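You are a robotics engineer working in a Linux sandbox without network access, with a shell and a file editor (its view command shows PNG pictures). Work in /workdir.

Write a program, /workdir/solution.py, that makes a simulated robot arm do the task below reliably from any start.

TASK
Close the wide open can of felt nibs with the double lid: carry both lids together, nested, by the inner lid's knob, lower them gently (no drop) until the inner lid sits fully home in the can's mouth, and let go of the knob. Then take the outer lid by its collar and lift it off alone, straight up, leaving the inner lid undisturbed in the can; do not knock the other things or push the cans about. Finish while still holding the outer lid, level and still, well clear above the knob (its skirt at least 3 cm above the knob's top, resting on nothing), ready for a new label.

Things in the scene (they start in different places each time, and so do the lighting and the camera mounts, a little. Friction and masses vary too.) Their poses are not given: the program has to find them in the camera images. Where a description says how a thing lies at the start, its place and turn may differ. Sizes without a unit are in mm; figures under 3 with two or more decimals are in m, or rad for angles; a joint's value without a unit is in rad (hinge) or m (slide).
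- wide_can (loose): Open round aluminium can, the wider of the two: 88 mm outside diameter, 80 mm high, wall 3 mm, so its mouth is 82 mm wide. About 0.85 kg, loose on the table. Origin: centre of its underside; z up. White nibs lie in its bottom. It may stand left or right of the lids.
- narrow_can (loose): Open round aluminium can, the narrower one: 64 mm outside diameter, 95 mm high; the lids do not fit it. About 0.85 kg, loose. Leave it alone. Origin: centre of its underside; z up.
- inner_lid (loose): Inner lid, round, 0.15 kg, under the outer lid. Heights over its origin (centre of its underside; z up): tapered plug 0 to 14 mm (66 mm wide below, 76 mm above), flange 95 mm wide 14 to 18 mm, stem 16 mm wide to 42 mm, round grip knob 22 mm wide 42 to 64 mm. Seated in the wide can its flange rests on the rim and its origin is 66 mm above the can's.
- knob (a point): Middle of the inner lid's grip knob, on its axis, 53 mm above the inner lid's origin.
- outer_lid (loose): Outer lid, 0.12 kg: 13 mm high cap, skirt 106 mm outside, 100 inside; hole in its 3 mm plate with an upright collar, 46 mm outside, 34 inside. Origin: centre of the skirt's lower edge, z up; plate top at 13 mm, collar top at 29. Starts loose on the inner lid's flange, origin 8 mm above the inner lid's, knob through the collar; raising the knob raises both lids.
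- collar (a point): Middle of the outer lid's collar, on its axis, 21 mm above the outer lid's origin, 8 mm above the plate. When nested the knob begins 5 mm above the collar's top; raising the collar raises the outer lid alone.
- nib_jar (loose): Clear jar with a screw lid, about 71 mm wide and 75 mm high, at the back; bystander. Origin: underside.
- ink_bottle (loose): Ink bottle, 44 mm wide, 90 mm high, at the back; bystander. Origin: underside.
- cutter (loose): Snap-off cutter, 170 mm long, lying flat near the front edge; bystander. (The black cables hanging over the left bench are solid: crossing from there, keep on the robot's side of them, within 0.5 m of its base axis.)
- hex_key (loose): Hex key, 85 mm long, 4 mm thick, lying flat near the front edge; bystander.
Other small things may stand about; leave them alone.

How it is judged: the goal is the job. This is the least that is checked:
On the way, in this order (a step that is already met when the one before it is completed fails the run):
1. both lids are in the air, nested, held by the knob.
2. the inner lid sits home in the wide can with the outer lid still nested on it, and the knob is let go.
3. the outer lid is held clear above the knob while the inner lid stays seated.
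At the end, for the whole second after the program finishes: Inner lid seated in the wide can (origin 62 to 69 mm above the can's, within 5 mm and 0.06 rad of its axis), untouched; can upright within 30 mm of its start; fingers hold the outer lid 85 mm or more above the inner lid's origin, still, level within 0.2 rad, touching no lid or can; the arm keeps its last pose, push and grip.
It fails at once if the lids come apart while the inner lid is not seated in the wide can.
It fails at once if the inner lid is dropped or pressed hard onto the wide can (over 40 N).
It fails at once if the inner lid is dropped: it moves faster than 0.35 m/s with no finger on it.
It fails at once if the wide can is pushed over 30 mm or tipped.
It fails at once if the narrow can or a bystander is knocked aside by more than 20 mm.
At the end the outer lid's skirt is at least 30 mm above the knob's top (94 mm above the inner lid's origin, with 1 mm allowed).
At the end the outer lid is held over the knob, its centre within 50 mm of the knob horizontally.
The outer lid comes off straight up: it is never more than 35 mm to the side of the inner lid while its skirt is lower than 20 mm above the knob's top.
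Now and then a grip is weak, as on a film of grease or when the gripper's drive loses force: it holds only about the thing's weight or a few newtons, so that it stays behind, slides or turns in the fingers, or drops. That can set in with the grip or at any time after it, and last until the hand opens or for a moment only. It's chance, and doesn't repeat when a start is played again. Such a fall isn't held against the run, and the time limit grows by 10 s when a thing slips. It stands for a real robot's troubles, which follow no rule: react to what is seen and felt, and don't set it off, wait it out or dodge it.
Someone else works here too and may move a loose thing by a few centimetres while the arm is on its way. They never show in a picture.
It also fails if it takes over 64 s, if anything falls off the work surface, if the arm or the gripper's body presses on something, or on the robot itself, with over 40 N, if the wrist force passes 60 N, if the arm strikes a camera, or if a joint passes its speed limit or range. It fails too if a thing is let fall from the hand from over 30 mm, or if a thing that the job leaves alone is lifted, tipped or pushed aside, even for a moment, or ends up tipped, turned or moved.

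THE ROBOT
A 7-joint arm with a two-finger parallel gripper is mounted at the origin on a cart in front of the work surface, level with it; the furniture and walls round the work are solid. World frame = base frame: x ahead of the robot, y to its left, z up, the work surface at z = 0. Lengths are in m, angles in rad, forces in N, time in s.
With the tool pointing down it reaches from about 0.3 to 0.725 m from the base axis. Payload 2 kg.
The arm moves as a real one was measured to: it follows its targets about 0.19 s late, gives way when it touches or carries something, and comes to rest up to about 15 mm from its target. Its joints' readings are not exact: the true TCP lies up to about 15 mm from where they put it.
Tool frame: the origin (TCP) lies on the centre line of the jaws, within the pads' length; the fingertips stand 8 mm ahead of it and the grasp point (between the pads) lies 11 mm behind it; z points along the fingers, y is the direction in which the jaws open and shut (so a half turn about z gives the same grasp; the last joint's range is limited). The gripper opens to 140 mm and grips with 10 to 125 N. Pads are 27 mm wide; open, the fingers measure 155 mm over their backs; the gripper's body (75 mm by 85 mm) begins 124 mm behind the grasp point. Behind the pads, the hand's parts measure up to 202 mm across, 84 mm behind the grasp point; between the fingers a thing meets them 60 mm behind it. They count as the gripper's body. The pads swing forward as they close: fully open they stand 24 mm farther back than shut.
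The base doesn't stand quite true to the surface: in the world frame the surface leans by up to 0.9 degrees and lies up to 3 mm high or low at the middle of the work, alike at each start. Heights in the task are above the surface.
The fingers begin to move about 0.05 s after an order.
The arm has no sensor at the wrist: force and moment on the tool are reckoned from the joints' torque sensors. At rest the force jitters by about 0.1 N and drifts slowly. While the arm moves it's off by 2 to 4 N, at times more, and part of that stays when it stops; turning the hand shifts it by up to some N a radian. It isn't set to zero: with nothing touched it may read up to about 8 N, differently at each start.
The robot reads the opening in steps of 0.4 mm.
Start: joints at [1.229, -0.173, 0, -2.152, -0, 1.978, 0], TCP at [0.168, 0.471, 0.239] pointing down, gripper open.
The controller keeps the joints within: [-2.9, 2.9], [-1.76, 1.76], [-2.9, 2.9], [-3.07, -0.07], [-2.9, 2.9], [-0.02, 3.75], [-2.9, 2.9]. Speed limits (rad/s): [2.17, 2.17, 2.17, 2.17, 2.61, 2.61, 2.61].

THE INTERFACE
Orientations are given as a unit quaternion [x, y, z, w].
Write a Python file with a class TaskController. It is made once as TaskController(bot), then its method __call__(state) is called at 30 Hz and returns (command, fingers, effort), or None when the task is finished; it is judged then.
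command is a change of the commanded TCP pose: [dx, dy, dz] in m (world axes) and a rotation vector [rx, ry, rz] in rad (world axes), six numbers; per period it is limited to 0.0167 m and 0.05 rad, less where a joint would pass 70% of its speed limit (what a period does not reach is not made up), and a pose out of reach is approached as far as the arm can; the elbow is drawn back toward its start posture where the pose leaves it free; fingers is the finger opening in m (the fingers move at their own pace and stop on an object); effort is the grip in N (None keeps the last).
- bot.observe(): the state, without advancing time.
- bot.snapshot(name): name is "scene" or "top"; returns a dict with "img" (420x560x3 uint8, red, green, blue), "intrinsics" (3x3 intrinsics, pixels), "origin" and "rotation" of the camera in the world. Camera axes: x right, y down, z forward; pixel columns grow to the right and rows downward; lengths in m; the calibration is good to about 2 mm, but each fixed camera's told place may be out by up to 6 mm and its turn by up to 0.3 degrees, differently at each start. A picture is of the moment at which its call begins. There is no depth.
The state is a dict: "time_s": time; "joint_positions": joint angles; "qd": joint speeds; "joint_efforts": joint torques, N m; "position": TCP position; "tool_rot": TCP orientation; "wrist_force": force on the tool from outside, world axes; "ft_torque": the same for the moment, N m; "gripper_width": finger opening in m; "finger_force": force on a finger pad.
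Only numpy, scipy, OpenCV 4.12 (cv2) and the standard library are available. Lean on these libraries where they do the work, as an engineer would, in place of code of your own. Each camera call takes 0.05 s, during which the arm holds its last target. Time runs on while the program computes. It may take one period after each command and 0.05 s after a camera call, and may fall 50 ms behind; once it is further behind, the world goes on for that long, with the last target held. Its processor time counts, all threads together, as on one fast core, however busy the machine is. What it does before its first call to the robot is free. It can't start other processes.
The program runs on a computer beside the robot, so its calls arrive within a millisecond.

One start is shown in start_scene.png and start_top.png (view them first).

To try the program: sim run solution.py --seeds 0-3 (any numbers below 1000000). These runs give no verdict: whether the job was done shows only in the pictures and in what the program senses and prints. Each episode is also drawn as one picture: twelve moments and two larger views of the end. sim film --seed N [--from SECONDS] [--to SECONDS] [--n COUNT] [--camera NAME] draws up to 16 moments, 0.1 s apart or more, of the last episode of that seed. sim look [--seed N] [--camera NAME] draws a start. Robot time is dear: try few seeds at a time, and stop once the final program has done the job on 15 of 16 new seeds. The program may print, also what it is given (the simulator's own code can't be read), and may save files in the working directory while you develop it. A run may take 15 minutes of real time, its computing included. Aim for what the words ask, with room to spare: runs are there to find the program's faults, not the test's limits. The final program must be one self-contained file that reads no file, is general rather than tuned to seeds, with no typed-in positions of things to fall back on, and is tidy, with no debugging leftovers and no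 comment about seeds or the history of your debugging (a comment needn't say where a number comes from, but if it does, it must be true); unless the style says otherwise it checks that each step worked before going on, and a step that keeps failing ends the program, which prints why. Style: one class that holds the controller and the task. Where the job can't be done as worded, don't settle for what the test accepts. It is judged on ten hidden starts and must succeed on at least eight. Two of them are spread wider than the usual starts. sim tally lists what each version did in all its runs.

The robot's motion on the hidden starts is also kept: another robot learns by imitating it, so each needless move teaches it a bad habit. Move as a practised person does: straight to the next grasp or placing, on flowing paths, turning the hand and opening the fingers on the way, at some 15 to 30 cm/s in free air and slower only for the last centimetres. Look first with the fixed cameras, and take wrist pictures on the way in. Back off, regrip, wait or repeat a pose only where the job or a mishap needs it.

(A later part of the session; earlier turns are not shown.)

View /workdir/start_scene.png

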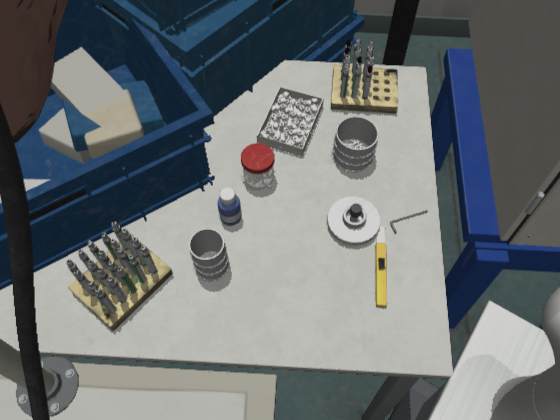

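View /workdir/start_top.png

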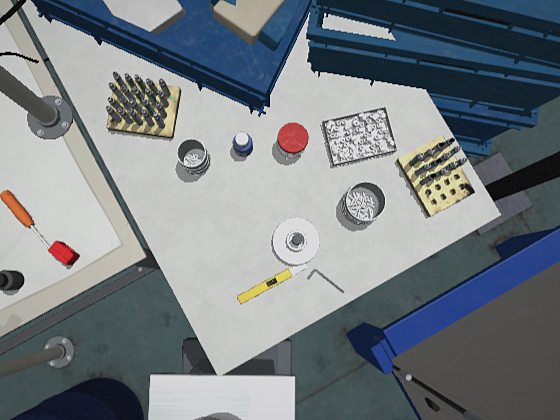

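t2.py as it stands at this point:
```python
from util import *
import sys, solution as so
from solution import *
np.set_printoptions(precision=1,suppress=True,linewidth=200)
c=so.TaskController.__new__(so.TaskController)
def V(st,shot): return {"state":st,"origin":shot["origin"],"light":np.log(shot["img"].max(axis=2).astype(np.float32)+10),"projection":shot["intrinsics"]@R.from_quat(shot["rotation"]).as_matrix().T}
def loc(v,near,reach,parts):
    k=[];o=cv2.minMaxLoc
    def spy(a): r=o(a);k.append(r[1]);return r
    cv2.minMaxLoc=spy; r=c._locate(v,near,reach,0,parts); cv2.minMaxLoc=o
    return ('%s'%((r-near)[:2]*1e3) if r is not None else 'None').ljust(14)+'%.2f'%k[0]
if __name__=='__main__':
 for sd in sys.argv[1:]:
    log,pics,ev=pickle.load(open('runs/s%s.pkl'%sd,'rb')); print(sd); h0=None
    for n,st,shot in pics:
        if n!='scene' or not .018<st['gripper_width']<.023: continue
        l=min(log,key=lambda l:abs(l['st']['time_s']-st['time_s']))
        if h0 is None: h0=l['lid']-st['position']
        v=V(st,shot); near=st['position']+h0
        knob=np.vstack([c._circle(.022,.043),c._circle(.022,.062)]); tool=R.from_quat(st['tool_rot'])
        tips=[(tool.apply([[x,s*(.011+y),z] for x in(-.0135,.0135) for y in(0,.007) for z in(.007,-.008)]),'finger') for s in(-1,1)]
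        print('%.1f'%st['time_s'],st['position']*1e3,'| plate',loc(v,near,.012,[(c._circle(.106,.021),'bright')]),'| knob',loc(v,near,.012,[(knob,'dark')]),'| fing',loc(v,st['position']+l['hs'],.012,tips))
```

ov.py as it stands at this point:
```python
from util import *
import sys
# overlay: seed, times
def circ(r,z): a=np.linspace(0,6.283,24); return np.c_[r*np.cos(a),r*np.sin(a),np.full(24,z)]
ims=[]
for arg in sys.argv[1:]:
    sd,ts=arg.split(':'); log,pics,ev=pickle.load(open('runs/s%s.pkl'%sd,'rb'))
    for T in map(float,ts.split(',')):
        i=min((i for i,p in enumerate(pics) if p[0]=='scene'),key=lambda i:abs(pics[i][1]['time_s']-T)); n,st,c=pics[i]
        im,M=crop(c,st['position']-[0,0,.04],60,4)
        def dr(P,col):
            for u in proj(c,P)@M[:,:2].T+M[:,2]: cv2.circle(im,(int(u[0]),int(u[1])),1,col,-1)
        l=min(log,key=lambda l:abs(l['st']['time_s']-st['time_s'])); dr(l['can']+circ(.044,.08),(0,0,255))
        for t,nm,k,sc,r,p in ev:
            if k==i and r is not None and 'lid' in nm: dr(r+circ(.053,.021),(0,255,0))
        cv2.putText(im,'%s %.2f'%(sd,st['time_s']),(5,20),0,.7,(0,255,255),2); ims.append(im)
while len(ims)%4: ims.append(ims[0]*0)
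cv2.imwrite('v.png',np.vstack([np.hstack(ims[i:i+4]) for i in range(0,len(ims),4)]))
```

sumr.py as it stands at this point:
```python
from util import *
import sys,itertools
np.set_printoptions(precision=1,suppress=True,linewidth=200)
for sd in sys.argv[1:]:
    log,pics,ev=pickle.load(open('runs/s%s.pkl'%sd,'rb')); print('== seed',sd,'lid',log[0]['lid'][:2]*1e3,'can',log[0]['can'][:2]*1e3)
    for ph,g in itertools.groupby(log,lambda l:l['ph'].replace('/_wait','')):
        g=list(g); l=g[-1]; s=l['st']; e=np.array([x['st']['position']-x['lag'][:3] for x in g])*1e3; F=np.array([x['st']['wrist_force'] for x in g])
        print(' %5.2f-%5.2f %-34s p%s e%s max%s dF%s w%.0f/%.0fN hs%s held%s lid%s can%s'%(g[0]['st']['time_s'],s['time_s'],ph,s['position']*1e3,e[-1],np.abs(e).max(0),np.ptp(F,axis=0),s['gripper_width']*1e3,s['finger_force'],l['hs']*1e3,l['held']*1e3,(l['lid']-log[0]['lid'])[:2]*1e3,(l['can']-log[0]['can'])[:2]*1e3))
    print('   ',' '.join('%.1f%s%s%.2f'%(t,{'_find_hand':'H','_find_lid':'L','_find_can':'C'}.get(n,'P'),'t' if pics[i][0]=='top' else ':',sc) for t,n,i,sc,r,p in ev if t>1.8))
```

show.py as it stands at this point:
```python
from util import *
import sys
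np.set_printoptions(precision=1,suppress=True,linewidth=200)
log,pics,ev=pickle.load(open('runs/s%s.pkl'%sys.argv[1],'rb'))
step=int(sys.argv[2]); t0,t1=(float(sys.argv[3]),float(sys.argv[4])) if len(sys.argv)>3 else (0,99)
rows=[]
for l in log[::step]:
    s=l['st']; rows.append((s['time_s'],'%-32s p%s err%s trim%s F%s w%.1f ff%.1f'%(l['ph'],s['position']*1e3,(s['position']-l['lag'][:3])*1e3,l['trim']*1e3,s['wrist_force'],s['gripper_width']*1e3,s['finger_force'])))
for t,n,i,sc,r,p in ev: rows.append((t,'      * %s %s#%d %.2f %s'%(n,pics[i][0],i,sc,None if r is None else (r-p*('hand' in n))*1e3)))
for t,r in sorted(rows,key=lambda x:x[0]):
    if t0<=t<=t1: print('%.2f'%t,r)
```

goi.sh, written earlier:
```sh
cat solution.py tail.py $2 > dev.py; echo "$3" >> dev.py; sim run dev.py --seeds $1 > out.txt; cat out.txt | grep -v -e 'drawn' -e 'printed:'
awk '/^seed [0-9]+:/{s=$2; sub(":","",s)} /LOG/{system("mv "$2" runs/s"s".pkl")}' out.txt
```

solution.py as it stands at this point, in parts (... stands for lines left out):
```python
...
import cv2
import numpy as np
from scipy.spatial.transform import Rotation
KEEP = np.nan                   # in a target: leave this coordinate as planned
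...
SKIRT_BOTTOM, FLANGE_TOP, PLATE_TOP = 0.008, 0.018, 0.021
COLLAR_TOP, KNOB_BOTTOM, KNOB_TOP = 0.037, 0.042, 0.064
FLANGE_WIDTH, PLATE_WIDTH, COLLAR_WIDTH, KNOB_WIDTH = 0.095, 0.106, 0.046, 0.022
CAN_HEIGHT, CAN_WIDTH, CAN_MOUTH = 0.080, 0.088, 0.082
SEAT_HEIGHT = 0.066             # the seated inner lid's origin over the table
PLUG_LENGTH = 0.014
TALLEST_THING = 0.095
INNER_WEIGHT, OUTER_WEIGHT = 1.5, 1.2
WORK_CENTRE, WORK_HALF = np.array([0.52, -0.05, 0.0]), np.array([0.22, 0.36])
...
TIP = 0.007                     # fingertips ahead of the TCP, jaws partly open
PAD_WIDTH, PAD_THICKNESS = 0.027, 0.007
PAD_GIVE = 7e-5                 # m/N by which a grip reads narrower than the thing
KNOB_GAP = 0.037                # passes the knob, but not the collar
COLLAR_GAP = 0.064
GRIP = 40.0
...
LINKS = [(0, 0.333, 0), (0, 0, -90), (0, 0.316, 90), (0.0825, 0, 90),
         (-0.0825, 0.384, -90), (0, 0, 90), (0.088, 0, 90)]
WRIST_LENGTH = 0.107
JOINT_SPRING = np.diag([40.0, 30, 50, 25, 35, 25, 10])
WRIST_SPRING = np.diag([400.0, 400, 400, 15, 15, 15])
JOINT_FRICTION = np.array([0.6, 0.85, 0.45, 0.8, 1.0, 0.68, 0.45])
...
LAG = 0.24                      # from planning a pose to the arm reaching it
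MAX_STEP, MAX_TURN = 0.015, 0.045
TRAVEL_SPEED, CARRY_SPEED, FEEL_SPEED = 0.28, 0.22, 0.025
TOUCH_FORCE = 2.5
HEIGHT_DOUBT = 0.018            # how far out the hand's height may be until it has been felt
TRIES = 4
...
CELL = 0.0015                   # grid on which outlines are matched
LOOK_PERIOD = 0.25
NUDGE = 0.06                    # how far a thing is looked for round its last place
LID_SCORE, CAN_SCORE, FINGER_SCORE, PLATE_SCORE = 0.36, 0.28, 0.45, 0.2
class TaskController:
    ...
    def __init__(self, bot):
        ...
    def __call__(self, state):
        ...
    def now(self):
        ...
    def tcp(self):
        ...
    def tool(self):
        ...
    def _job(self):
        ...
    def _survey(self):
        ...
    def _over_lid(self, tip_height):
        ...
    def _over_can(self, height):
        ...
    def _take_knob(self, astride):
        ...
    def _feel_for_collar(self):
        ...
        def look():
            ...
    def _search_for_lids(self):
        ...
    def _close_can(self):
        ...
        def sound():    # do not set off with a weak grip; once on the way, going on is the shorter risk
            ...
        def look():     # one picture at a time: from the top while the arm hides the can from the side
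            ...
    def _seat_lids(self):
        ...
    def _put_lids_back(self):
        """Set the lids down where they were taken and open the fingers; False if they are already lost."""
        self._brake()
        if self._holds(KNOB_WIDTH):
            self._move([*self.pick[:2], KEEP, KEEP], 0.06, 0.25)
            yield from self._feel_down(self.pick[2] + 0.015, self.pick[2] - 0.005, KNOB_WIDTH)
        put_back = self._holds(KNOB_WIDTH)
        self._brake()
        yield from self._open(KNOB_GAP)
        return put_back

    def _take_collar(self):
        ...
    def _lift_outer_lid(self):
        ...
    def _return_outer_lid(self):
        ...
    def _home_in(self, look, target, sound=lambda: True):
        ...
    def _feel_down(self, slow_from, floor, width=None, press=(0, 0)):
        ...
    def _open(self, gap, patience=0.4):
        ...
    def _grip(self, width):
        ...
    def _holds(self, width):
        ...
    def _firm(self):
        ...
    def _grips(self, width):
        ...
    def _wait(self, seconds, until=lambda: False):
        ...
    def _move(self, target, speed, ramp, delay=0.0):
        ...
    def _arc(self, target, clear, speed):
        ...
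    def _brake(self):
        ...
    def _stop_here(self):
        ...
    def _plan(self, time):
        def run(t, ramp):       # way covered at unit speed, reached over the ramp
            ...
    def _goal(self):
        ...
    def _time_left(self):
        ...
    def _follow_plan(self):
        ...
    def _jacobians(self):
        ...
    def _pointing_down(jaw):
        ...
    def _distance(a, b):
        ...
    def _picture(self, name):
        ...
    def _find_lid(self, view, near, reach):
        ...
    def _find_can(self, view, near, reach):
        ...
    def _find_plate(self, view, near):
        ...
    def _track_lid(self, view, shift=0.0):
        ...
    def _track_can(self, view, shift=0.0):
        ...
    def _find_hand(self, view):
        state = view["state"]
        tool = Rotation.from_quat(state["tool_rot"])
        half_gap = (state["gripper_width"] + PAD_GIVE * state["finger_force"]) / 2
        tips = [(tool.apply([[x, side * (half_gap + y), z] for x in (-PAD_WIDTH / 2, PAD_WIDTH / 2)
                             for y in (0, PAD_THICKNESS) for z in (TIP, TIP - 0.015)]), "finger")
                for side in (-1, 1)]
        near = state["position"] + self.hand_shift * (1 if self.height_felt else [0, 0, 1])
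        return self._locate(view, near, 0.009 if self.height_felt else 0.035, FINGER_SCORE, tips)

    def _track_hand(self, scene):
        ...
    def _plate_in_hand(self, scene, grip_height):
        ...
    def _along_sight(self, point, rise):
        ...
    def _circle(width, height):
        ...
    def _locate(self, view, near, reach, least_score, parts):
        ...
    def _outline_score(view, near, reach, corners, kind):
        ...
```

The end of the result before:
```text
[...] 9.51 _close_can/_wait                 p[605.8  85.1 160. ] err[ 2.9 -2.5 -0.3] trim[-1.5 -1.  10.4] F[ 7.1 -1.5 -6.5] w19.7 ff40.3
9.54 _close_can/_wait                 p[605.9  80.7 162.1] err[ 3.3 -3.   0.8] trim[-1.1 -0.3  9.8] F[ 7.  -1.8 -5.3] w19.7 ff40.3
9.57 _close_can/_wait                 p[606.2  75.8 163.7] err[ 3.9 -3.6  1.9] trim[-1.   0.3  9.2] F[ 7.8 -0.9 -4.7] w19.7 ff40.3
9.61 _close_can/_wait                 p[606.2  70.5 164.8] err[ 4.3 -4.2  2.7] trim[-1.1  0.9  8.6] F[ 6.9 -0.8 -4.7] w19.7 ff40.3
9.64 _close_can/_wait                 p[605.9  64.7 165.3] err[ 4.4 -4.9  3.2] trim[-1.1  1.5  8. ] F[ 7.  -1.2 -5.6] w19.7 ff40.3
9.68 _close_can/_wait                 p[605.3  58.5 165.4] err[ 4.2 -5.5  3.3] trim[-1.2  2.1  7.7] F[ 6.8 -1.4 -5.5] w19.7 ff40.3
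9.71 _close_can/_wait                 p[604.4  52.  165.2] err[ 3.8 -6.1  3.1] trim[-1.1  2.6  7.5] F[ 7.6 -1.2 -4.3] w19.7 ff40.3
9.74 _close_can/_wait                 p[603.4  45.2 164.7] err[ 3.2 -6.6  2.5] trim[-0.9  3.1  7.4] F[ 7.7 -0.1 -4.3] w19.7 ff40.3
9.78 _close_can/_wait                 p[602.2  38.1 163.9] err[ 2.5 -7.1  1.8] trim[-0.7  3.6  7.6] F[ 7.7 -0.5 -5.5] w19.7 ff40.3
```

```bash
cd /workdir; cat > t4.py <<'E'
from t2 import *
import glob
def scores(v,near,reach,st):
    tool=R.from_quat(st['tool_rot']); hg=(st['gripper_width']+7e-5*st['finger_force'])/2
    tips=[(tool.apply([[x,s*(hg+y),z] for x in(-.0135,.0135) for y in(0,.007) for z in(.007,-.008)]),'finger') for s in(-1,1)]
    return cv2.GaussianBlur(np.mean([c._outline_score(v,near,reach,*p) for p in tips],0),(3,3),.6)
from scipy.ndimage import maximum_filter
for sd in sys.argv[1:]:
    log,pics,ev=pickle.load(open('runs/s%s.pkl'%sd,'rb')); out=[]
    ref=[l['hs'] for l in log if 'close_can' in l['ph']][0]
    for t,n,i,sc,r,p in ev:
        if n!='_find_hand' or t>10: continue
        st=pics[i][1]; S=scores(V(st,pics[i][2]),p+ref,.018,st); m=(S==maximum_filter(S,5))&(S>.3); ij=np.argwhere(m); o=np.argsort(-S[m])[:2]
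        out.append('%s%.1f '%('G' if st['finger_force']>20 else 'o',t)+'/'.join('(%d,%d)%.2f'%(*(np.rint((ij[k][::-1]-12)*1.5)),S[m][k]) for k in o))
    print(sd,' | '.join(out))
E
python3 t4.py 100 15 17 21 23 20 19 12 13 14 16 18 22 24; python3 ov.py 100:6.4,7.05,7.36,7.67
```

View /workdir/v.png

```text
100 o2.6 (-4,2)0.57/(-9,14)0.31 | o2.9 (-3,2)0.61 | o3.2 (-2,2)0.64 | o4.8 (0,0)0.65 | G6.4 (-2,2)0.59/(-9,12)0.51 | G6.7 (0,0)0.60/(10,-15)0.50 | G7.0 (-2,-2)0.57/(-9,8)0.53 | G7.4 (-2,-2)0.55/(-9,4)0.53 | G7.7 (-9,4)0.54/(-3,0)0.48
15 o2.2 (-4,-3)0.61/(-8,10)0.35 | o2.5 (-3,-2)0.57 | o2.9 (-2,0)0.63/(-10,16)0.40 | o3.2 (0,0)0.69 | o5.0 (0,0)0.67 | G6.5 (-2,2)0.58/(9,-14)0.51 | G6.8 (-2,0)0.56/(8,-12)0.48 | G7.1 (-2,-3)0.58/(6,-12)0.49 | G7.4 (-2,-4)0.56/(8,-14)0.49 | G7.8 (-2,-2)0.57/(6,-9)0.54
17 o2.3 (-6,-3)0.51 | o2.6 (-3,-2)0.58/(-2,-9)0.44 | o3.0 (-2,-2)0.63/(2,-15)0.45 | o3.3 (0,0)0.67/(3,-15)0.49 | o3.6 (0,0)0.66/(3,-12)0.49 | o5.1 (0,0)0.69/(3,-12)0.50 | G6.6 (0,0)0.61/(4,-14)0.49 | G6.9 (0,0)0.60/(4,-14)0.48 | G7.2 (0,0)0.58/(-4,14)0.40 | G7.6 (-2,2)0.58/(-6,12)0.42 | G7.9 (-3,2)0.61/(-8,10)0.39 | G8.2 (-3,2)0.62/(-9,10)0.43 | G8.5 (-3,2)0.56/(-10,9)0.46
21 o2.5 (-4,-3)0.52/(-6,9)0.38 | o2.8 (-3,-2)0.58 | o3.2 (-2,-2)0.64/(2,-12)0.47 | o4.9 (0,0)0.59/(3,-10)0.47 | G6.5 (0,0)0.60/(6,-18)0.51 | G7.1 (0,0)0.57/(-4,12)0.46 | G7.7 (-3,0)0.62/(3,-8)0.49 | G8.0 (-3,0)0.50/(-8,8)0.38
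23 o2.7 (-3,-3)0.59 | o3.0 (-2,-2)0.63 | o3.4 (0,0)0.69/(4,-10)0.52 | o5.0 (0,0)0.67 | G6.6 (0,0)0.53/(9,-16)0.44 | G6.9 (0,0)0.53/(9,-16)0.43 | G7.2 (0,0)0.55/(-8,12)0.41 | G7.5 (-2,0)0.55/(-9,9)0.45 | G7.8 (-2,0)0.54/(-10,9)0.41 | o9.3 (-3,0)0.68/(10,-9)0.44 | o9.6 (-2,0)0.64
20 o2.1 (-3,-2)0.55 | o2.4 (-3,0)0.55/(-6,10)0.42 | o2.7 (0,0)0.65 | o4.5 (0,0)0.52/(-9,18)0.35 | o6.0 (0,2)0.70 | o6.3 (0,2)0.69/(-6,12)0.36 | o8.1 (0,0)0.53
19 o1.9 (-3,-3)0.41 | o2.2 (-2,-2)0.52/(-6,10)0.32 | o2.5 (-2,0)0.60 | o2.8 (0,0)0.65 | o4.5  | G5.9 (0,0)0.36/(-6,10)0.33 | o8.4 (8,2)0.66/(10,-8)0.50 | o8.7 (6,0)0.66/(12,-15)0.49 | o9.0 (6,-2)0.62/(9,-10)0.47
12 o2.5 (-4,-2)0.59 | o2.9 (-3,-2)0.65 | o3.2 (-2,0)0.68/(3,-14)0.46 | o3.5 (0,0)0.71 | o5.2 (0,0)0.69/(3,-8)0.53 | G6.7 (0,2)0.54/(8,-18)0.52 | G7.0 (0,0)0.54/(6,-14)0.50 | G7.3 (2,0)0.56/(-3,14)0.49 | G7.7 (3,0)0.56/(8,-16)0.50
13 o2.1 (-4,-2)0.57 | o2.4 (-3,-2)0.58 | o2.7 (-2,0)0.62/(-15,-18)0.34 | o3.1 (0,0)0.68/(8,-12)0.46 | o4.6 (0,0)0.71/(4,-8)0.57 | G6.1 (-2,2)0.63/(6,-9)0.48 | G6.5 (0,2)0.60/(8,-10)0.48 | G6.9 (0,2)0.60/(8,-12)0.47 | G7.2 (2,2)0.62/(10,-18)0.49 | G7.5 (2,2)0.59/(8,-10)0.49 | G9.9 (3,0)0.67/(9,-15)0.56
14 o2.2 (-4,-4)0.58/(-6,8)0.32 | o2.5 (-3,-3)0.55 | o2.8 (-2,-2)0.68/(2,-10)0.46 | o3.2 (0,0)0.71/(3,-9)0.53 | o4.9 (0,0)0.67/(4,-12)0.50 | G6.5 (0,0)0.51/(6,-15)0.42 | G6.8 (0,2)0.50/(8,-18)0.41 | G7.2 (2,2)0.51/(8,-15)0.40 | G7.6 (3,3)0.50/(10,-16)0.43
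16 o1.9 (-3,-4)0.51 | o2.2 (-3,-2)0.54 | o2.5 (-2,-2)0.63/(3,-12)0.52 | o2.9 (0,0)0.69/(-8,16)0.33 | o3.2 (0,0)0.69 | o4.8 (0,0)0.53 | G6.2 (0,0)0.58/(-4,10)0.47 | G6.6 (0,2)0.59/(4,-9)0.53 | G7.0 (0,3)0.57/(4,-8)0.46 | G7.3 (2,4)0.60/(8,-10)0.48 | G7.7 (3,4)0.58/(8,-8)0.47
18 o2.0 (-3,-3)0.58 | o2.4 (-3,-2)0.60/(-6,8)0.36 | o2.7 (-2,0)0.63/(-10,18)0.32 | o3.0 (0,0)0.73 | o4.8 (0,0)0.68 | G6.2 (0,0)0.58/(8,-14)0.49 | G6.6 (0,2)0.55/(9,-15)0.43 | G6.9 (0,3)0.58/(9,-14)0.45 | G7.3 (2,3)0.55/(9,-12)0.44 | G9.9 (3,2)0.63/(9,-12)0.51
22 o2.3 (-2,-3)0.61/(-6,8)0.36 | o2.6 (-2,-2)0.59 | o2.9 (0,0)0.68 | o4.6 (0,0)0.70/(9,-12)0.57 | G6.2 (0,0)0.52/(9,-10)0.43 | G7.4 (3,3)0.52/(14,-18)0.42 | G9.5 (3,3)0.54/(10,-14)0.41 | G9.9 (3,3)0.53/(10,-12)0.39
24 o2.4 (-4,-2)0.55/(-6,10)0.41 | o2.7 (-3,0)0.57/(-6,14)0.41 | o3.0 (0,0)0.63/(4,-14)0.46 | o3.4 (0,0)0.64/(6,-14)0.48 | o4.9 (0,0)0.69 | G6.5 (0,2)0.58/(8,-15)0.48 | G7.4 (3,3)0.59/(6,-4)0.49
```

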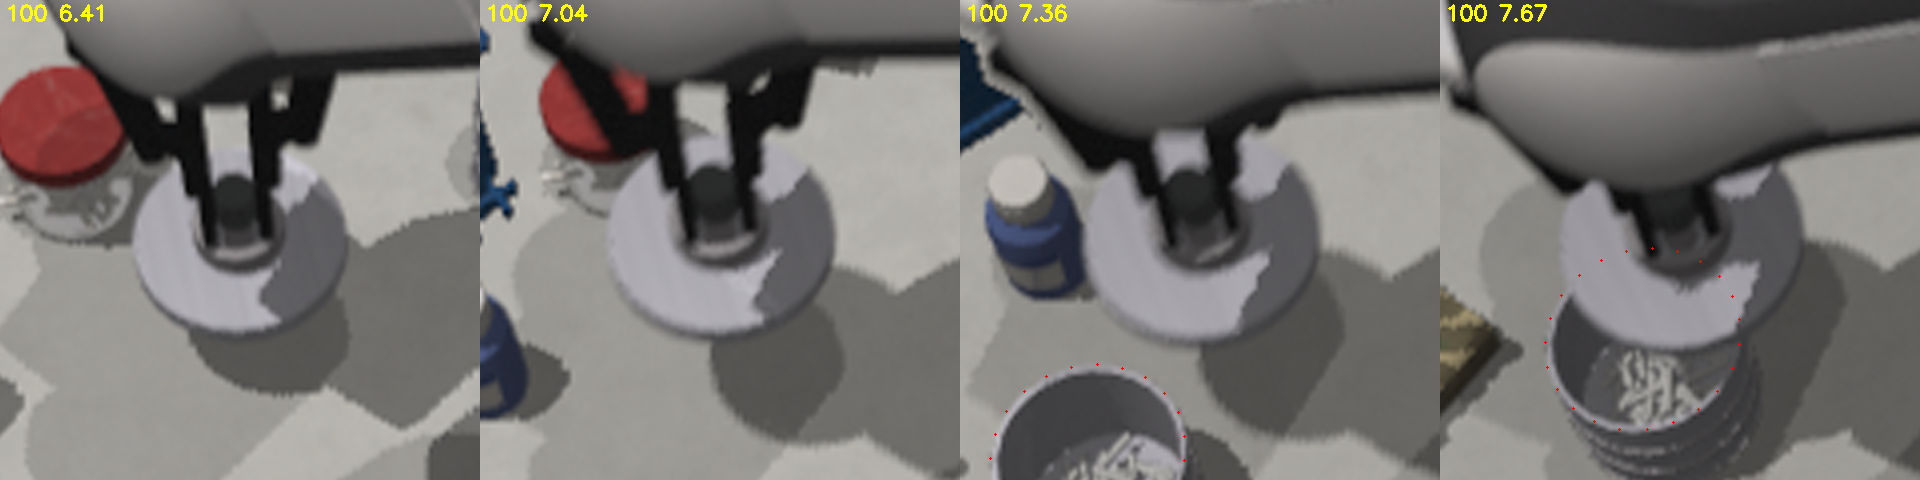

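```bash
cd /workdir; python3 - <<'E'
s=open('solution.py').read()
a='''        near = state["position"] + self.hand_shift * (1 if self.height_felt else [0, 0, 1])
        return self._locate(view, near, 0.009 if self.height_felt else 0.035, FINGER_SCORE, tips)
'''
b='''        if self.load:           # the dark collar can pass for longer fingers, so allow only a small drift
            return self._locate(view, state["position"] + self.hand_shift, 0.006, FINGER_SCORE, tips)
        return self._locate(view, state["position"] + [0, 0, self.hand_shift[2]], 0.035, FINGER_SCORE, tips)
'''
assert a in s; open('solution.py','w').write(s.replace(a,b))
E
bash goi.sh 100 /dev/null ""; bash goi.sh 107 /dev/null ""; python3 brief.py 100 107; python3 sumr.py 100 107 | grep -v '^ *[0-9.]*- *[0-9]'; python3 t4.py 107
```

```text
seed 100: ran (15.54 s, 0.07 s of it while the program computed)
  peaks (forces smoothed over 0.04 s; joint_speed as a share of its limit): {'wrist_N': 9.67, 'joint_speed': 0.5}
    The lids slipped or did not go home; taking the knob again.
    Done: the can is closed and the outer lid is held above the knob.
    LOG runs/25577_36976.pkl
1 run
seed 107: ran (13.73 s, 0.08 s of it while the program computed)
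  peaks (forces smoothed over 0.04 s; joint_speed as a share of its limit): {'wrist_N': 11.22, 'joint_speed': 0.5}
    Done: the can is closed and the outer lid is held above the knob.
    LOG runs/24703_37958.pkl
1 run
# 100 lid [ 586.3 -114.1] can [594.3 110.3] hs [-0.1  1.9 -5.4] seat [ 0.1 -0.8 -1.8] [2.6 3.3 4.2] [] WEAK[5.89]
      home_in@0.0 feel_down@3.4 take_knob@4.9 grip@5.5 home_in@5.7 feel_down@5.9 put_lids_@6.6 take_knob@6.7 grip@7.4 home_in@7.6 feel_down@9.8 take_coll@11.3 grip@12.0 lift_oute@12.2 @14.1
# 107 lid [ 536.4 -144.1] can [494.5 123.1] hs [ 2.6  4.3 -5.3] seat [ 0.6  1.  -2.3] [2.7 5.3 3.8] [] 
      home_in@0.0 feel_down@3.4 take_knob@4.9 grip@5.4 home_in@5.6 feel_down@8.0 take_coll@9.5 grip@10.2 lift_oute@10.4 @12.3
== seed 100 lid [ 586.3 -114.1] can [594.3 110.3]
    2.2Lt0.49 2.6Lt0.49 2.9H:0.63 2.9L:0.26 3.2H:0.62 3.2L:0.56 4.9H:0.64 4.9L:0.54 8.4H:0.60 8.4C:0.48 8.7H:0.59 8.7C:0.48 9.0H:0.58 9.0C:0.51 9.3H:0.59 9.3C:0.51 9.6H:0.53 9.6C:0.29 12.2H:0.29 12.2P:0.19 14.1H:0.56 14.1P:0.30 14.1P:0.32
== seed 107 lid [ 536.4 -144.1] can [494.5 123.1]
    2.2Lt0.54 2.6H:0.57 2.6L:0.20 2.9H:0.64 2.9L:0.31 3.2H:0.67 3.2L:0.55 4.9H:0.69 4.9L:0.56 6.4H:0.58 6.4C:0.44 6.7H:0.57 6.7C:0.43 7.0H:0.56 7.0C:0.44 7.3H:0.56 7.3C:0.44 7.6H:0.49 7.6C:0.45 8.0H:0.24 8.0C:0.20 10.4H:0.23 10.4P:0.14 12.3H:0.35 12.3P:0.24 12.3P:0.33
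107 o2.6 (-4,-2)0.57 | o2.9 (-2,0)0.62 | o3.2 (0,0)0.65/(3,-8)0.49 | o4.9 (0,0)0.70/(4,-8)0.53 | G6.4 (0,2)0.58/(9,-15)0.51 | G6.7 (0,2)0.57/(9,-15)0.49 | G7.0 (-2,2)0.57/(10,-18)0.48 | G7.3 (-3,2)0.56/(8,-14)0.52 | G7.6 (-3,0)0.49/(-9,6)0.48 | G8.0
```

```bash
cd /workdir; python3 show.py 100 1 5.8 7.0 | cut -c1-150; python3 show.py 23 2 12.5 14.5 | cut -c1-150
```

```text
5.83 _close_can/_home_in              p[ 587.3 -115.7   52.3] err[ 0.9  0.2 -1.1] trim[-1.5 -0.8  8.6] F[ 6.4 -4.2 -4.6] w19.7 ff40.3
5.86 _close_can/_home_in              p[ 587.3 -115.8   52.3] err[ 0.9  0.2 -1.1] trim[-1.8 -0.7  9. ] F[ 6.5 -4.4 -5.1] w19.7 ff40.3
5.89 _put_lids_back/_feel_down        p[ 587.3 -115.8   52.3] err[ 0.9  0.2 -1. ] trim[-2.5 -0.6  9.5] F[ 6.4 -4.2 -5.3] w20.7 ff16.9
5.92 _put_lids_back/_feel_down        p[ 587.3 -115.8   52.5] err[ 0.9  0.1 -0.9] trim[-3.1 -0.7  9.8] F[ 7.1 -4.3 -5. ] w21.4 ff9.1
5.96 _put_lids_back/_feel_down        p[ 587.4 -115.8   52.8] err[ 1.   0.1 -0.6] trim[-3.4 -0.8 10.1] F[ 7.  -4.4 -4.7] w21.4 ff7.4
5.99 _put_lids_back/_feel_down        p[ 587.6 -116.    53.4] err[ 1.2 -0.  -0.2] trim[-3.4 -0.9 10.2] F[ 5.6 -3.7 -5. ] w21.4 ff7.0
6.03 _put_lids_back/_feel_down        p[ 587.9 -116.2   54.3] err[ 1.4 -0.3  0.2] trim[-3.4 -1.1 10.2] F[ 6.7 -4.2 -4.5] w21.4 ff6.9
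6.06 _put_lids_back/_feel_down        p[ 587.9 -116.4   55.5] err[ 1.5 -0.4  0.6] trim[-3.1 -1.2 10.2] F[ 7.7 -4.  -4.3] w21.4 ff6.7
6.09 _put_lids_back/_feel_down        p[ 587.9 -116.4   57.1] err[ 1.5 -0.4  0.7] trim[-2.8 -1.2 10.2] F[ 7.8 -3.6 -4.1] w21.4 ff6.4
6.12 _put_lids_back/_feel_down        p[ 587.8 -116.3   59.1] err[ 1.4 -0.3  0.7] trim[-2.6 -1.3 10.2] F[ 7.5 -3.9 -4.4] w21.4 ff6.0
6.16 _put_lids_back/_feel_down        p[ 587.7 -116.1   61.5] err[ 1.3 -0.1  0.4] trim[-2.4 -1.3 10.2] F[ 6.4 -3.5 -5. ] w21.4 ff5.6
6.19 _put_lids_back/_feel_down        p[ 587.6 -115.9   64.2] err[ 1.1 -0.   0. ] trim[-2.2 -1.2 10.3] F[ 6.6 -3.5 -4.6] w21.4 ff5.1
6.22 _put_lids_back/_feel_down        p[ 587.5 -115.8   66.9] err[ 0.8  0.  -0.2] trim[-2.1 -0.8 10.3] F[ 5.8 -3.2 -3.5] w21.4 ff4.5
6.26 _put_lids_back/_feel_down        p[ 587.4 -115.7   69.6] err[ 0.6  0.1 -0.3] trim[-1.6 -0.3  9.8] F[ 5.7 -4.3 -3.1] w21.4 ff3.8
6.29 _put_lids_back/_feel_down        p[ 587.5 -115.6   72.1] err[ 0.4  0.  -0. ] trim[ 0.2 -0.1  8.3] F[ 5.9 -5.2 -3.3] w21.1 ff5.2
6.33 _put_lids_back/_feel_down        p[ 587.6 -115.5   74.2] err[0.3 0.1 0.4] trim[1.6 0.2 6.9] F[ 4.7 -4.3 -3.3] w20.7 ff6.3
6.36 _put_lids_back/_feel_down        p[ 587.8 -115.3   75.7] err[0.3 0.2 0.9] trim[2.5 0.5 5.8] F[ 5.6 -4.4 -5.5] w16.5 ff42.2
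6.39 _put_lids_back/_feel_down        p[ 588.  -115.1   76.4] err[0.4 0.3 1.2] trim[3.  0.7 5. ] F[ 5.9 -5.3 -5.7] w16.5 ff39.0
6.42 _put_lids_back/_feel_down        p[ 588.  -114.9   76.3] err[0.4 0.5 1.5] trim[3.3 0.7 4.5] F[ 5.6 -4.9 -5.9] w16.5 ff39.0
6.46 _put_lids_back/_feel_down        p[ 587.7 -114.6   75.6] err[0.  0.8 1.8] trim[3.6 0.5 4.1] F[ 5.8 -3.5 -5.4] w16.5 ff39.0
6.49 _put_lids_back/_feel_down        p[ 587.6 -114.4   75.2] err[-0.1  1.   2.8] trim[3.8 0.2 3.6] F[ 5.1 -4.5  2.3] w16.5 ff40.3
6.53 _put_lids_back/_feel_down        p[ 587.6 -114.4   75.1] err[-0.   1.   4.4] trim[ 3.9 -0.   2.9] F[ 4.4 -4.   5.2] w16.5 ff40.6
6.56 _put_lids_back/_open/_wait       p[ 587.7 -114.4   75.1] err[-0.  1.  0.] trim[ 2.  -0.8  2.6] F[ 4.4 -3.9  5.7] w16.5 ff40.8
6.59 _put_lids_back/_open/_wait       p[ 587.6 -114.4   75. ] err[-0.   1.  -0.1] trim[ 0.8 -1.4  2.4] F[ 4.1 -3.9  6.6] w16.5 ff40.9
6.62 _put_lids_back/_open/_wait       p[ 587.8 -114.5   75. ] err[ 0.1  1.  -0.1] trim[-0.1 -1.7  2.3] F[ 5.8 -3.7  1.9] w19.0 ff16.1
6.66 _put_lids_back/_open/_wait       p[ 587.8 -114.4   74.6] err[ 0.2  1.  -0.5] trim[-0.9 -2.   2.5] F[ 7.6 -3.8 -1.3] w26.3 ff0.0
6.69 _put_lids_back/_open/_wait       p[ 587.7 -114.3   74.3] err[ 0.   1.1 -0.8] trim[-1.4 -2.2  2.7] F[ 8.1 -3.9 -1. ] w34.4 ff0.0
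6.72 _take_knob/_wait                 p[ 587.7 -114.3   74.3] err[ 0.   1.1 -0.9] trim[-1.7 -2.3  2.9] F[ 7.7 -4.  -0.8] w36.9 ff0.0
6.76 _take_knob/_wait                 p[ 587.6 -114.5   74.2] err[-0.   0.9 -0.9] trim[-1.8 -2.3  3.1] F[ 7.2 -4.4 -1. ] w36.9 ff0.0
6.79 _take_knob/_wait                 p[ 587.5 -114.7   74.2] err[-0.1  0.7 -0.9] trim[-1.9 -2.2  3.2] F[ 6.7 -4.3 -1.3] w36.9 ff0.0
6.83 _take_knob/_wait                 p[ 587.5 -114.9   74.1] err[-0.2  0.5 -1. ] trim[-1.9 -2.1  3.3] F[ 6.9 -4.3 -1.2] w36.9 ff0.0
6.86 _take_knob/_wait                 p[ 587.4 -115.1   74.1] err[-0.3  0.3 -1. ] trim[-1.7 -1.9  3.2] F[ 6.5 -3.8 -2. ] w36.9 ff0.0
6.89 _take_knob/_wait                 p[ 587.3 -115.2   74. ] err[-0.3  0.2 -1.1] trim[-0.6 -1.8  2.6] F[ 6.6 -3.9 -1.4] w36.9 ff0.0
6.92 _take_knob/_wait                 p[ 587.3 -115.3   74. ] err[-0.4  0.2 -1.1] trim[ 0.3 -1.5  1.7] F[ 7.1 -3.8 -1.7] w36.9 ff0.0
6.96 _take_knob/_wait                 p[ 587.2 -115.2   73.9] err[-0.4  0.2 -1.2] trim[ 0.9 -1.   1.1] F[ 7.2 -3.7 -1.6] w36.9 ff0.0
6.99 _take_knob/_wait                 p[ 587.2 -115.1   73.9] err[-0.4  0.3 -1.2] trim[ 1.2 -0.6  0.7] F[ 7.6 -3.9 -1.3] w36.9 ff0.0
12.51 _close_can/_close_can/_home_in   p[658.5  12.  131.3] err[ 1.6 -1.1 -0.9] trim[-2.8  0.3  7.8] F[-8.5  7.7 -0.3] w19.7 ff39.5
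12.57 _close_can/_close_can/_home_in   p[658.5  12.  131.4] err[ 1.6 -1.1 -0.8] trim[-2.6  0.3  8.7] F[-8.2  7.9 -1.5] w19.7 ff39.3
12.64 _put_lids_back/_feel_down        p[658.5  11.9 131.5] err[ 1.6 -1.2 -0.7] trim[-3.3  0.3  9.4] F[-8.   8.  -2.2] w20.7 ff16.5
12.71 _put_lids_back/_feel_down        p[658.7  12.  131.9] err[ 1.8 -1.1 -0.3] trim[-2.9  0.3 10.3] F[-8.5  8.3 -2.1] w21.8 ff4.9
12.78 _put_lids_back/_feel_down        p[658.7  12.  133.5] err[ 1.8 -1.1  0.7] trim[-2.4  0.3 10.5] F[-8.7  8.4 -2.9] w21.8 ff4.3
12.84 _put_lids_back/_feel_down        p[658.1  12.2 136.6] err[ 1.1 -1.   1.4] trim[-2.   0.2 10.2] F[-10.2   7.9  -3.7] w21.8 ff3.9
12.91 _put_lids_back/_feel_down        p[657.9  12.7 141.3] err[ 0.5 -0.9  1.6] trim[-1.7 -0.1 10. ] F[-11.2   8.5  -3.5] w21.8 ff3.4
12.97 _put_lids_back/_feel_down        p[658.   13.2 146.7] err[ 0.  -1.   1.5] trim[-1.8 -0.3  8.9] F[-10.    7.4  -3.2] w21.8 ff2.7
13.04 _put_lids_back/_feel_down        p[658.2  13.3 151.2] err[ 0.  -0.9  1.9] trim[ 0.7 -0.4  6.6] F[-9.9  7.5 -1.8] w21.4 ff3.5
13.11 _put_lids_back/_feel_down        p[658.5  13.3 153.6] err[0.8 0.  2.8] trim[ 1.9 -0.7  4.9] F[-10.7   8.9  -1.7] w21.1 ff4.1
13.18 _put_lids_back/_feel_down        p[658.5  13.2 153.7] err[1.2 1.  3.9] trim[ 2.1 -1.2  3.9] F[-10.6   9.2  -0.8] w21.1 ff4.3
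13.24 _put_lids_back/_feel_down        p[657.7  12.7 152.8] err[0.9 1.5 5.4] trim[ 2.4 -1.6  2.7] F[-9.6  8.8  0.4] w21.1 ff5.0
13.31 _put_lids_back/_feel_down        p[657.3  12.1 151.4] err[1.  2.  6.5] trim[ 2.8 -2.   1.6] F[-9.5  8.1  0.6] w21.1 ff6.1
13.38 _put_lids_back/_feel_down        p[657.1  11.7 149.5] err[1.  2.1 6.4] trim[ 3.5 -2.1  1.2] F[-11.3   7.4   1.7] w21.4 ff5.2
13.44 _put_lids_back/_feel_down        p[657.3  11.6 147.2] err[0.6 1.7 5.8] trim[ 3.6 -2.1  1.2] F[-11.8   6.3   0.6] w21.4 ff4.4
13.51 _put_lids_back/_feel_down        p[657.7  11.6 144.7] err[0.1 0.7 4.9] trim[ 3.5 -1.7  1.2] F[-11.7   6.9   0.8] w21.4 ff4.3
13.57 _put_lids_back/_feel_down        p[658.2  11.6 142.1] err[-0.1 -0.   4. ] trim[ 3.5 -1.2  1.6] F[-11.    7.9   0.6] w21.4 ff4.3
13.64 _put_lids_back/_feel_down        p[658.6  11.6 139.6] err[ 0.  -0.3  3.2] trim[ 3.5 -0.9  2. ] F[-10.7   7.1   0.2] w21.4 ff4.3
13.71 _put_lids_back/_feel_down        p[658.7  11.6 137.4] err[ 0.2 -0.4  2.7] trim[ 3.4 -0.7  2.3] F[-11.    7.2  -0.6] w21.8 ff4.3
13.78 _put_lids_back/_feel_down        p[658.8  11.6 135.6] err[ 0.2 -0.4  2.5] trim[ 3.2 -0.6  2.4] F[-9.7  6.8  0.1] w21.8 ff4.3
13.84 _put_lids_back/_feel_down        p[658.8  11.6 134.2] err[ 0.3 -0.3  2.8] trim[ 3.2 -0.6  2.3] F[-10.1   6.7   0.4] w21.8 ff4.3
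13.91 _put_lids_back/_feel_down        p[658.8  11.6 133. ] err[ 0.2 -0.3  3.2] trim[ 3.1 -0.6  2.1] F[-10.7   5.7   0.2] w21.8 ff4.3
13.97 _put_lids_back/_feel_down        p[658.8  11.7 131.9] err[ 0.2 -0.3  3.8] trim[ 3.1 -0.6  1.9] F[-10.4   4.9   0.6] w21.8 ff4.3
14.04 _put_lids_back/_feel_down        p[658.7  11.7 131.1] err[ 0.2 -0.3  4.2] trim[ 3.2 -0.6  1.7] F[-10.3   4.9   1.2] w21.8 ff4.3
14.11 _put_lids_back/_feel_down        p[658.7  11.7 130.6] err[ 0.1 -0.2  4.2] trim[ 3.2 -0.6  1.6] F[-10.6   5.6   1. ] w21.8 ff4.3
14.18 _put_lids_back/_feel_down        p[658.7  11.7 130.3] err[ 0.1 -0.2  4. ] trim[ 3.3 -0.6  1.6] F[-10.5   6.3   0.8] w21.8 ff4.3
14.24 _put_lids_back/_feel_down        p[658.6  11.8 130.1] err[ 0.1 -0.2  3.9] trim[ 3.3 -0.6  1.5] F[-10.6   6.2   0.6] w21.8 ff4.3
14.31 _put_lids_back/_open/_wait       p[658.6  11.8 130.1] err[ 0.1 -0.2  3.8] trim[ 2.1 -0.6 -2. ] F[-10.7   6.2   0.7] w21.8 ff4.3
14.38 _put_lids_back/_open/_wait       p[658.5  11.8 130. ] err[-0.  -0.2  3.7] trim[ 1.7 -0.7 -3.3] F[-11.    6.1   0.7] w31.6 ff0.0
14.44 _take_knob/_grip/_wait           p[658.   11.8 129.1] err[-0.6 -0.2  2.8] trim[ 2.  -0.6 -3.5] F[-10.6   6.3   0.7] w36.9 ff0.0
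```

```bash
cd /workdir; python3 - <<'E'
s=open('solution.py').read()
a='''        self._brake()
        if self._holds(KNOB_WIDTH):
            self._move([*self.pick[:2]'''
b='''        self._brake()
        if self.tcp[2] < self.pick[2] + 0.001:      # not lifted yet
            self._stop_here()
        elif self._holds(KNOB_WIDTH):
            self._move([*self.pick[:2]'''
assert a in s; open('solution.py','w').write(s.replace(a,b))
E
md5sum solution.py; sim run solution.py --seeds 200-207 | grep -v printed: > f2.txt; grep -v drawn f2.txt
```

```text
2688ae64fb3cbe0108f3ffa156ea6263  solution.py
seed 200: ran (13.98 s, 0.08 s of it while the program computed)
  peaks (forces smoothed over 0.04 s; joint_speed as a share of its limit): {'wrist_N': 10.56, 'joint_speed': 0.49}
    The lids slipped or did not go home; taking the knob again.
    Done: the can is closed and the outer lid is held above the knob.
seed 201: ran (12.88 s, 0.07 s of it while the program computed)
  peaks (forces smoothed over 0.04 s; joint_speed as a share of its limit): {'wrist_N': 10.79, 'joint_speed': 0.49}
    Done: the can is closed and the outer lid is held above the knob.
seed 202: ran (18.76 s, 0.07 s of it while the program computed)
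  peaks (forces smoothed over 0.04 s; joint_speed as a share of its limit): {'wrist_N': 12.31, 'joint_speed': 0.43}
    The lids slipped or did not go home; taking the knob again.
    Done: the can is closed and the outer lid is held above the knob.
seed 203: ran (12.89 s, 0.07 s of it while the program computed)
  peaks (forces smoothed over 0.04 s; joint_speed as a share of its limit): {'wrist_N': 10.58, 'joint_speed': 0.5}
    Done: the can is closed and the outer lid is held above the knob.
seed 204: ran (12.83 s, 0.08 s of it while the program computed)
  peaks (forces smoothed over 0.04 s; joint_speed as a share of its limit): {'wrist_N': 10.53, 'joint_speed': 0.48}
    Done: the can is closed and the outer lid is held above the knob.
seed 205: ran (13.67 s, 0.07 s of it while the program computed)
  peaks (forces smoothed over 0.04 s; joint_speed as a share of its limit): {'wrist_N': 8.72, 'joint_speed': 0.48}
    Done: the can is closed and the outer lid is held above the knob.
seed 206: ran (13.34 s, 0.07 s of it while the program computed)
  peaks (forces smoothed over 0.04 s; joint_speed as a share of its limit): {'wrist_N': 9.59, 'joint_speed': 0.54}
    Done: the can is closed and the outer lid is held above the knob.
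seed 207: ran (13.53 s, 0.08 s of it while the program computed)
  peaks (forces smoothed over 0.04 s; joint_speed as a share of its limit): {'wrist_N': 11.93, 'joint_speed': 0.42}
    Done: the can is closed and the outer lid is held above the knob.
8 run
```

```bash
cd /workdir; sim film --seed 202 --from 4.6 --to 14 --n 16
```

```bash
cd /workdir; sim run solution.py --seeds 208-215 | grep -v printed: > f3.txt; grep -v drawn f3.txt; sim tally | tail -2; ls -t pics | head -12
```

```text
picture: /workdir/pics/part_0_202.png
```

```text
seed 208: ran (12.92 s, 0.07 s of it while the program computed)
  peaks (forces smoothed over 0.04 s; joint_speed as a share of its limit): {'wrist_N': 10.93, 'joint_speed': 0.48}
    Done: the can is closed and the outer lid is held above the knob.
seed 209: ran (13.47 s, 0.09 s of it while the program computed)
  peaks (forces smoothed over 0.04 s; joint_speed as a share of its limit): {'wrist_N': 10.81, 'joint_speed': 0.52}
    Done: the can is closed and the outer lid is held above the knob.
seed 210: ran (13.2 s, 0.1 s of it while the program computed)
  peaks (forces smoothed over 0.04 s; joint_speed as a share of its limit): {'wrist_N': 8.12, 'joint_speed': 0.39}
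    Done: the can is closed and the outer lid is held above the knob.
seed 211: ran (13.44 s, 0.09 s of it while the program computed)
  peaks (forces smoothed over 0.04 s; joint_speed as a share of its limit): {'wrist_N': 8.25, 'joint_speed': 0.43}
    Done: the can is closed and the outer lid is held above the knob.
seed 212: ran (13.58 s, 0.07 s of it while the program computed)
  peaks (forces smoothed over 0.04 s; joint_speed as a share of its limit): {'wrist_N': 9.81, 'joint_speed': 0.5}
    Done: the can is closed and the outer lid is held above the knob.
seed 213: ran (13.65 s, 0.08 s of it while the program computed)
  peaks (forces smoothed over 0.04 s; joint_speed as a share of its limit): {'wrist_N': 7.03, 'joint_speed': 0.44}
    The lids slipped or did not go home; taking the knob again.
    Done: the can is closed and the outer lid is held above the knob.
seed 214: ran (12.93 s, 0.08 s of it while the program computed)
  peaks (forces smoothed over 0.04 s; joint_speed as a share of its limit): {'wrist_N': 10.22, 'joint_speed': 0.46}
    Done: the can is closed and the outer lid is held above the knob.
seed 215: ran (12.91 s, 0.06 s of it while the program computed)
  peaks (forces smoothed over 0.04 s; joint_speed as a share of its limit): {'wrist_N': 7.95, 'joint_speed': 0.43}
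    Done: the can is closed and the outer lid is held above the knob.
8 run
version 15, dev.py: 2 runs, on seeds 100,107; peak wrist force 11 N, highest fall 0 mm, largest shift of a thing to be left alone 0 mm
version 16, solution.py as it stands: 16 runs, on seeds 200-215; peak wrist force 12 N, highest fall 0 mm, largest shift of a thing to be left alone 0 mm
film_59_215.png
film_59_214.png
film_59_213.png
film_59_212.png
film_59_211.png
film_59_210.png
film_59_209.png
film_59_208.png
part_0_202.png
film_51_207.png
film_51_206.png
film_51_205.png
```

View /workdir/pics/part_0_202.png

```bash
cd /workdir; python3 -c "
import cv2,glob,numpy as np
ims=[]
for s in range(200,216):
    im=cv2.imread(glob.glob('pics/film_*_%d.png'%s)[0])[715:1095,690:1130].copy(); cv2.putText(im,str(s),(5,25),0,.8,(0,255,255),2); ims.append(im)
cv2.imwrite('v.png',np.vstack([np.hstack(ims[i:i+4]) for i in range(0,16,4)]))"; md5sum solution.py; grep -n -i -E 'seed|debug|open\(|pickle' solution.py | grep -v _open
```

View /workdir/v.png

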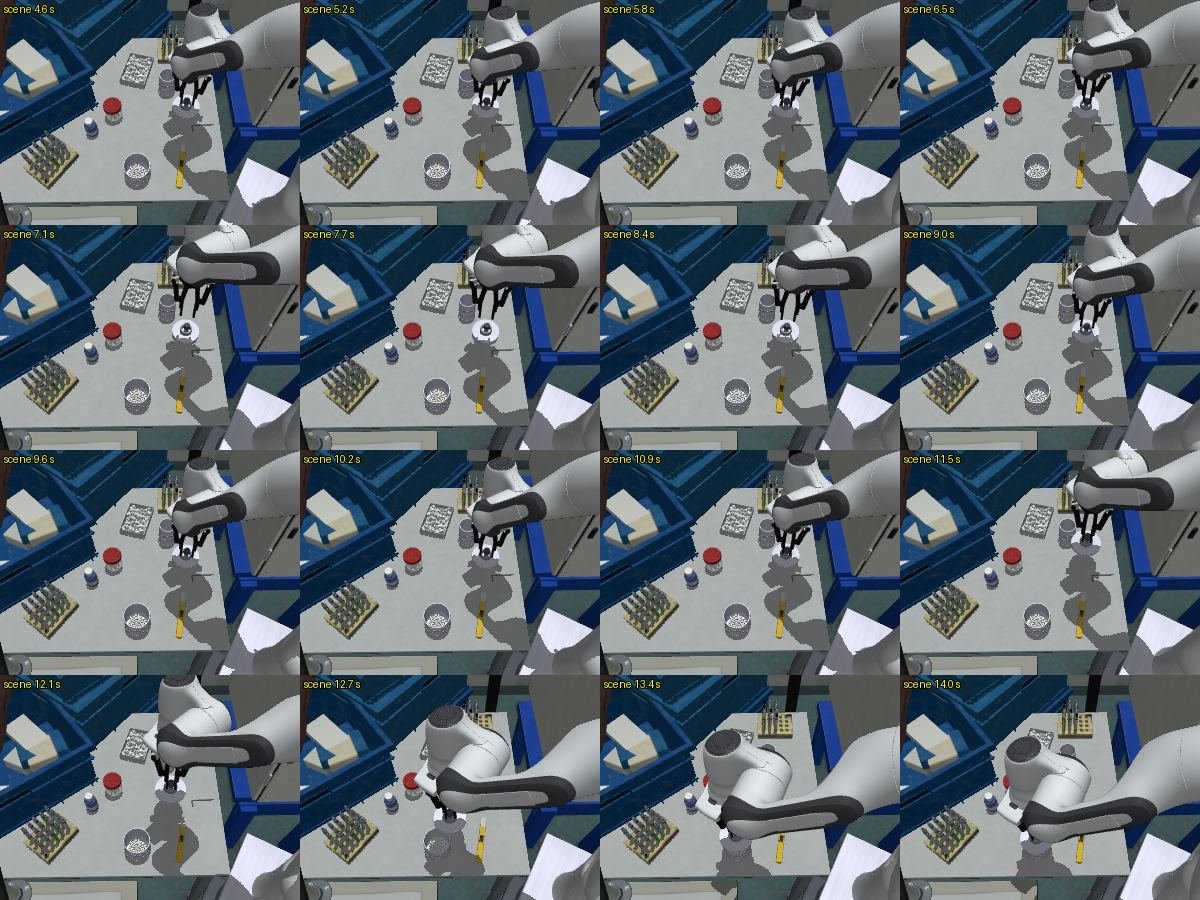

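```text
2688ae64fb3cbe0108f3ffa156ea6263  solution.py
```

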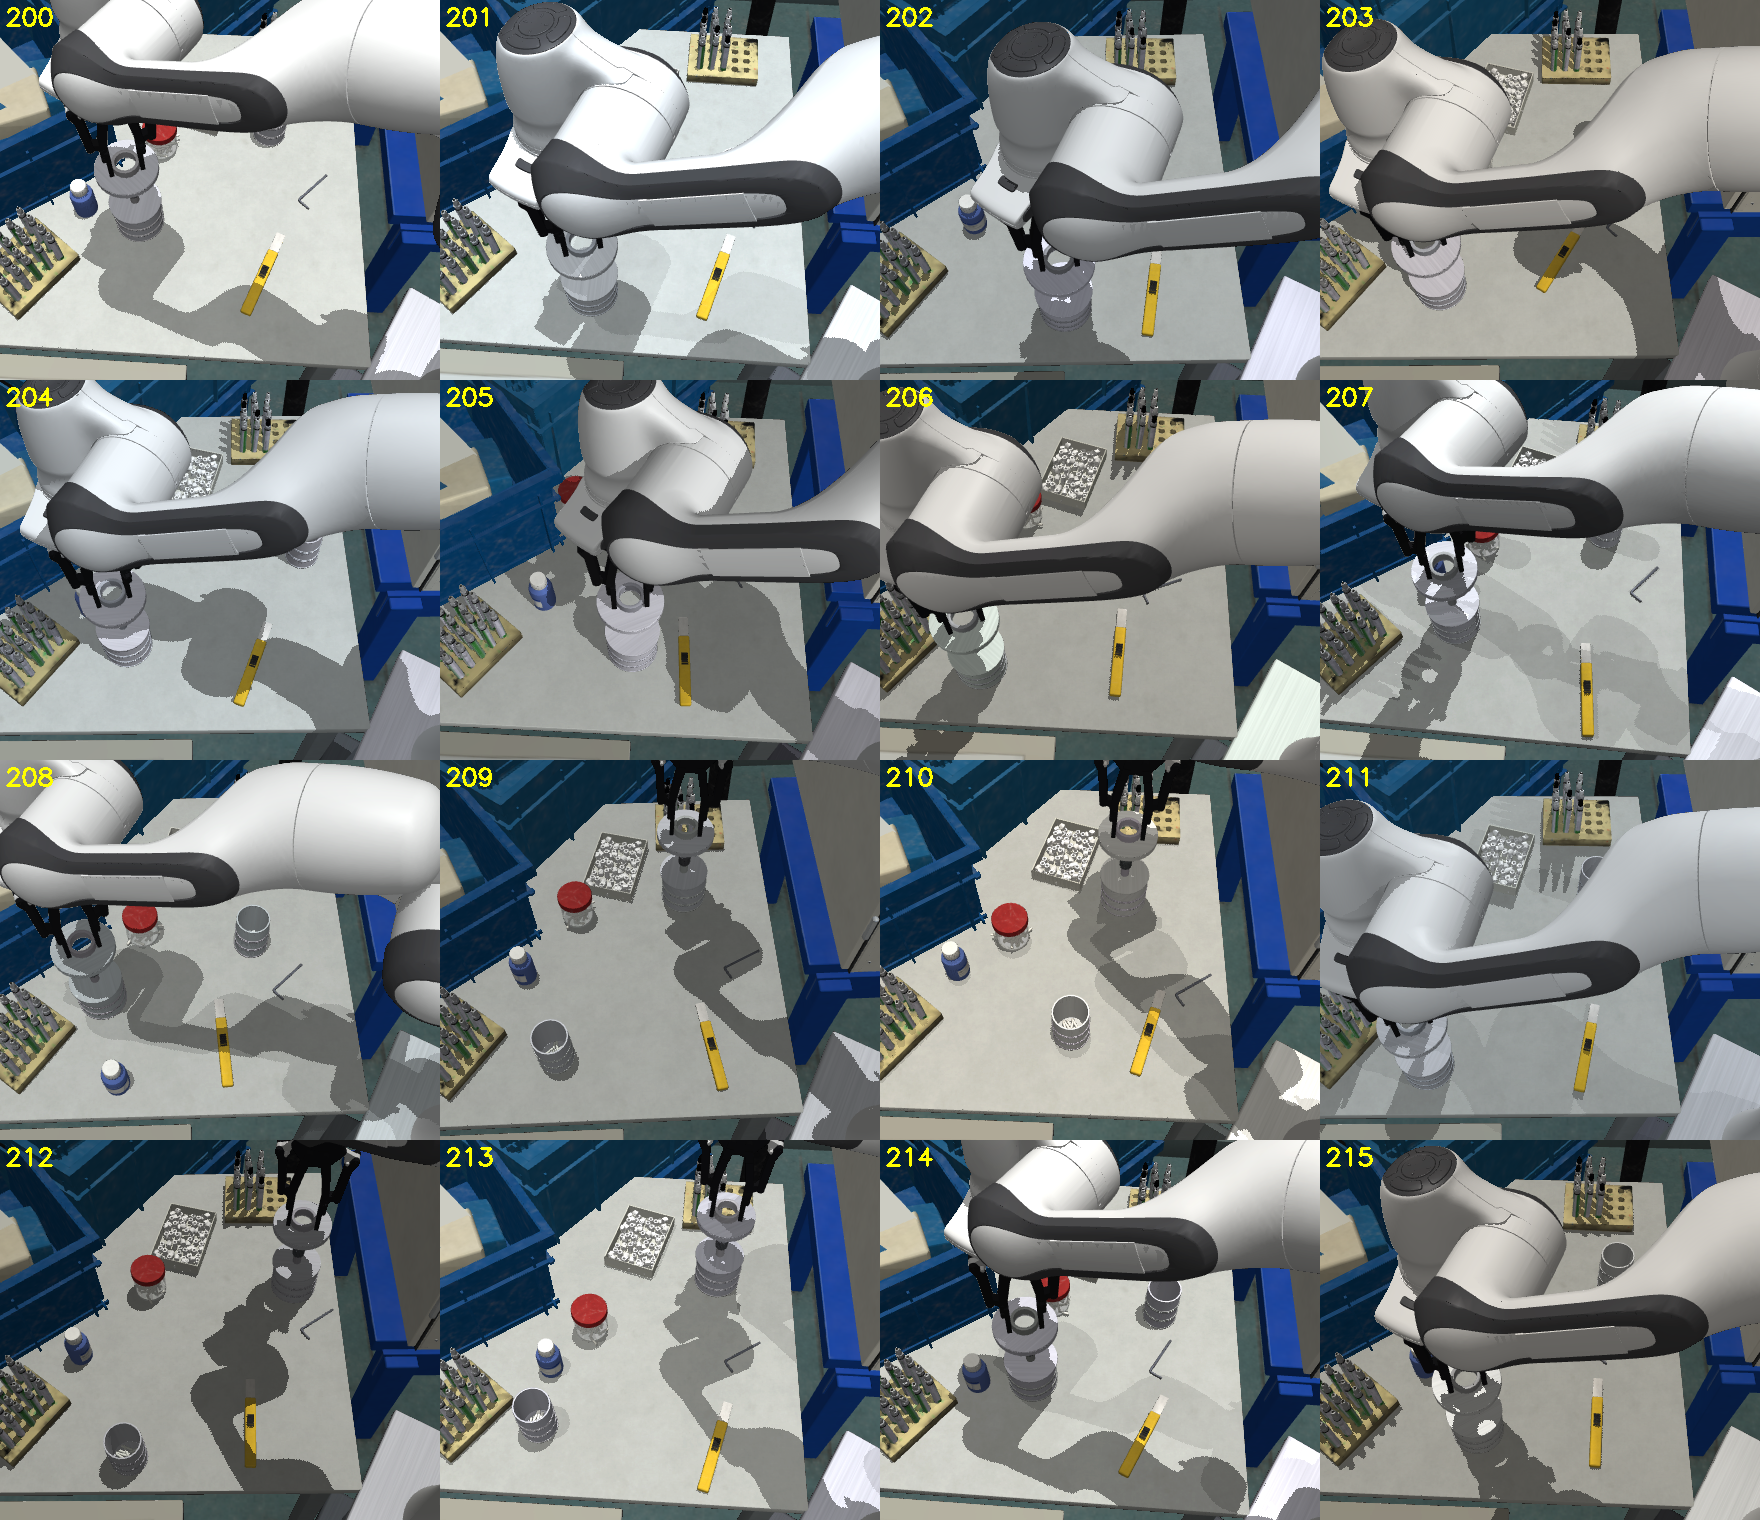

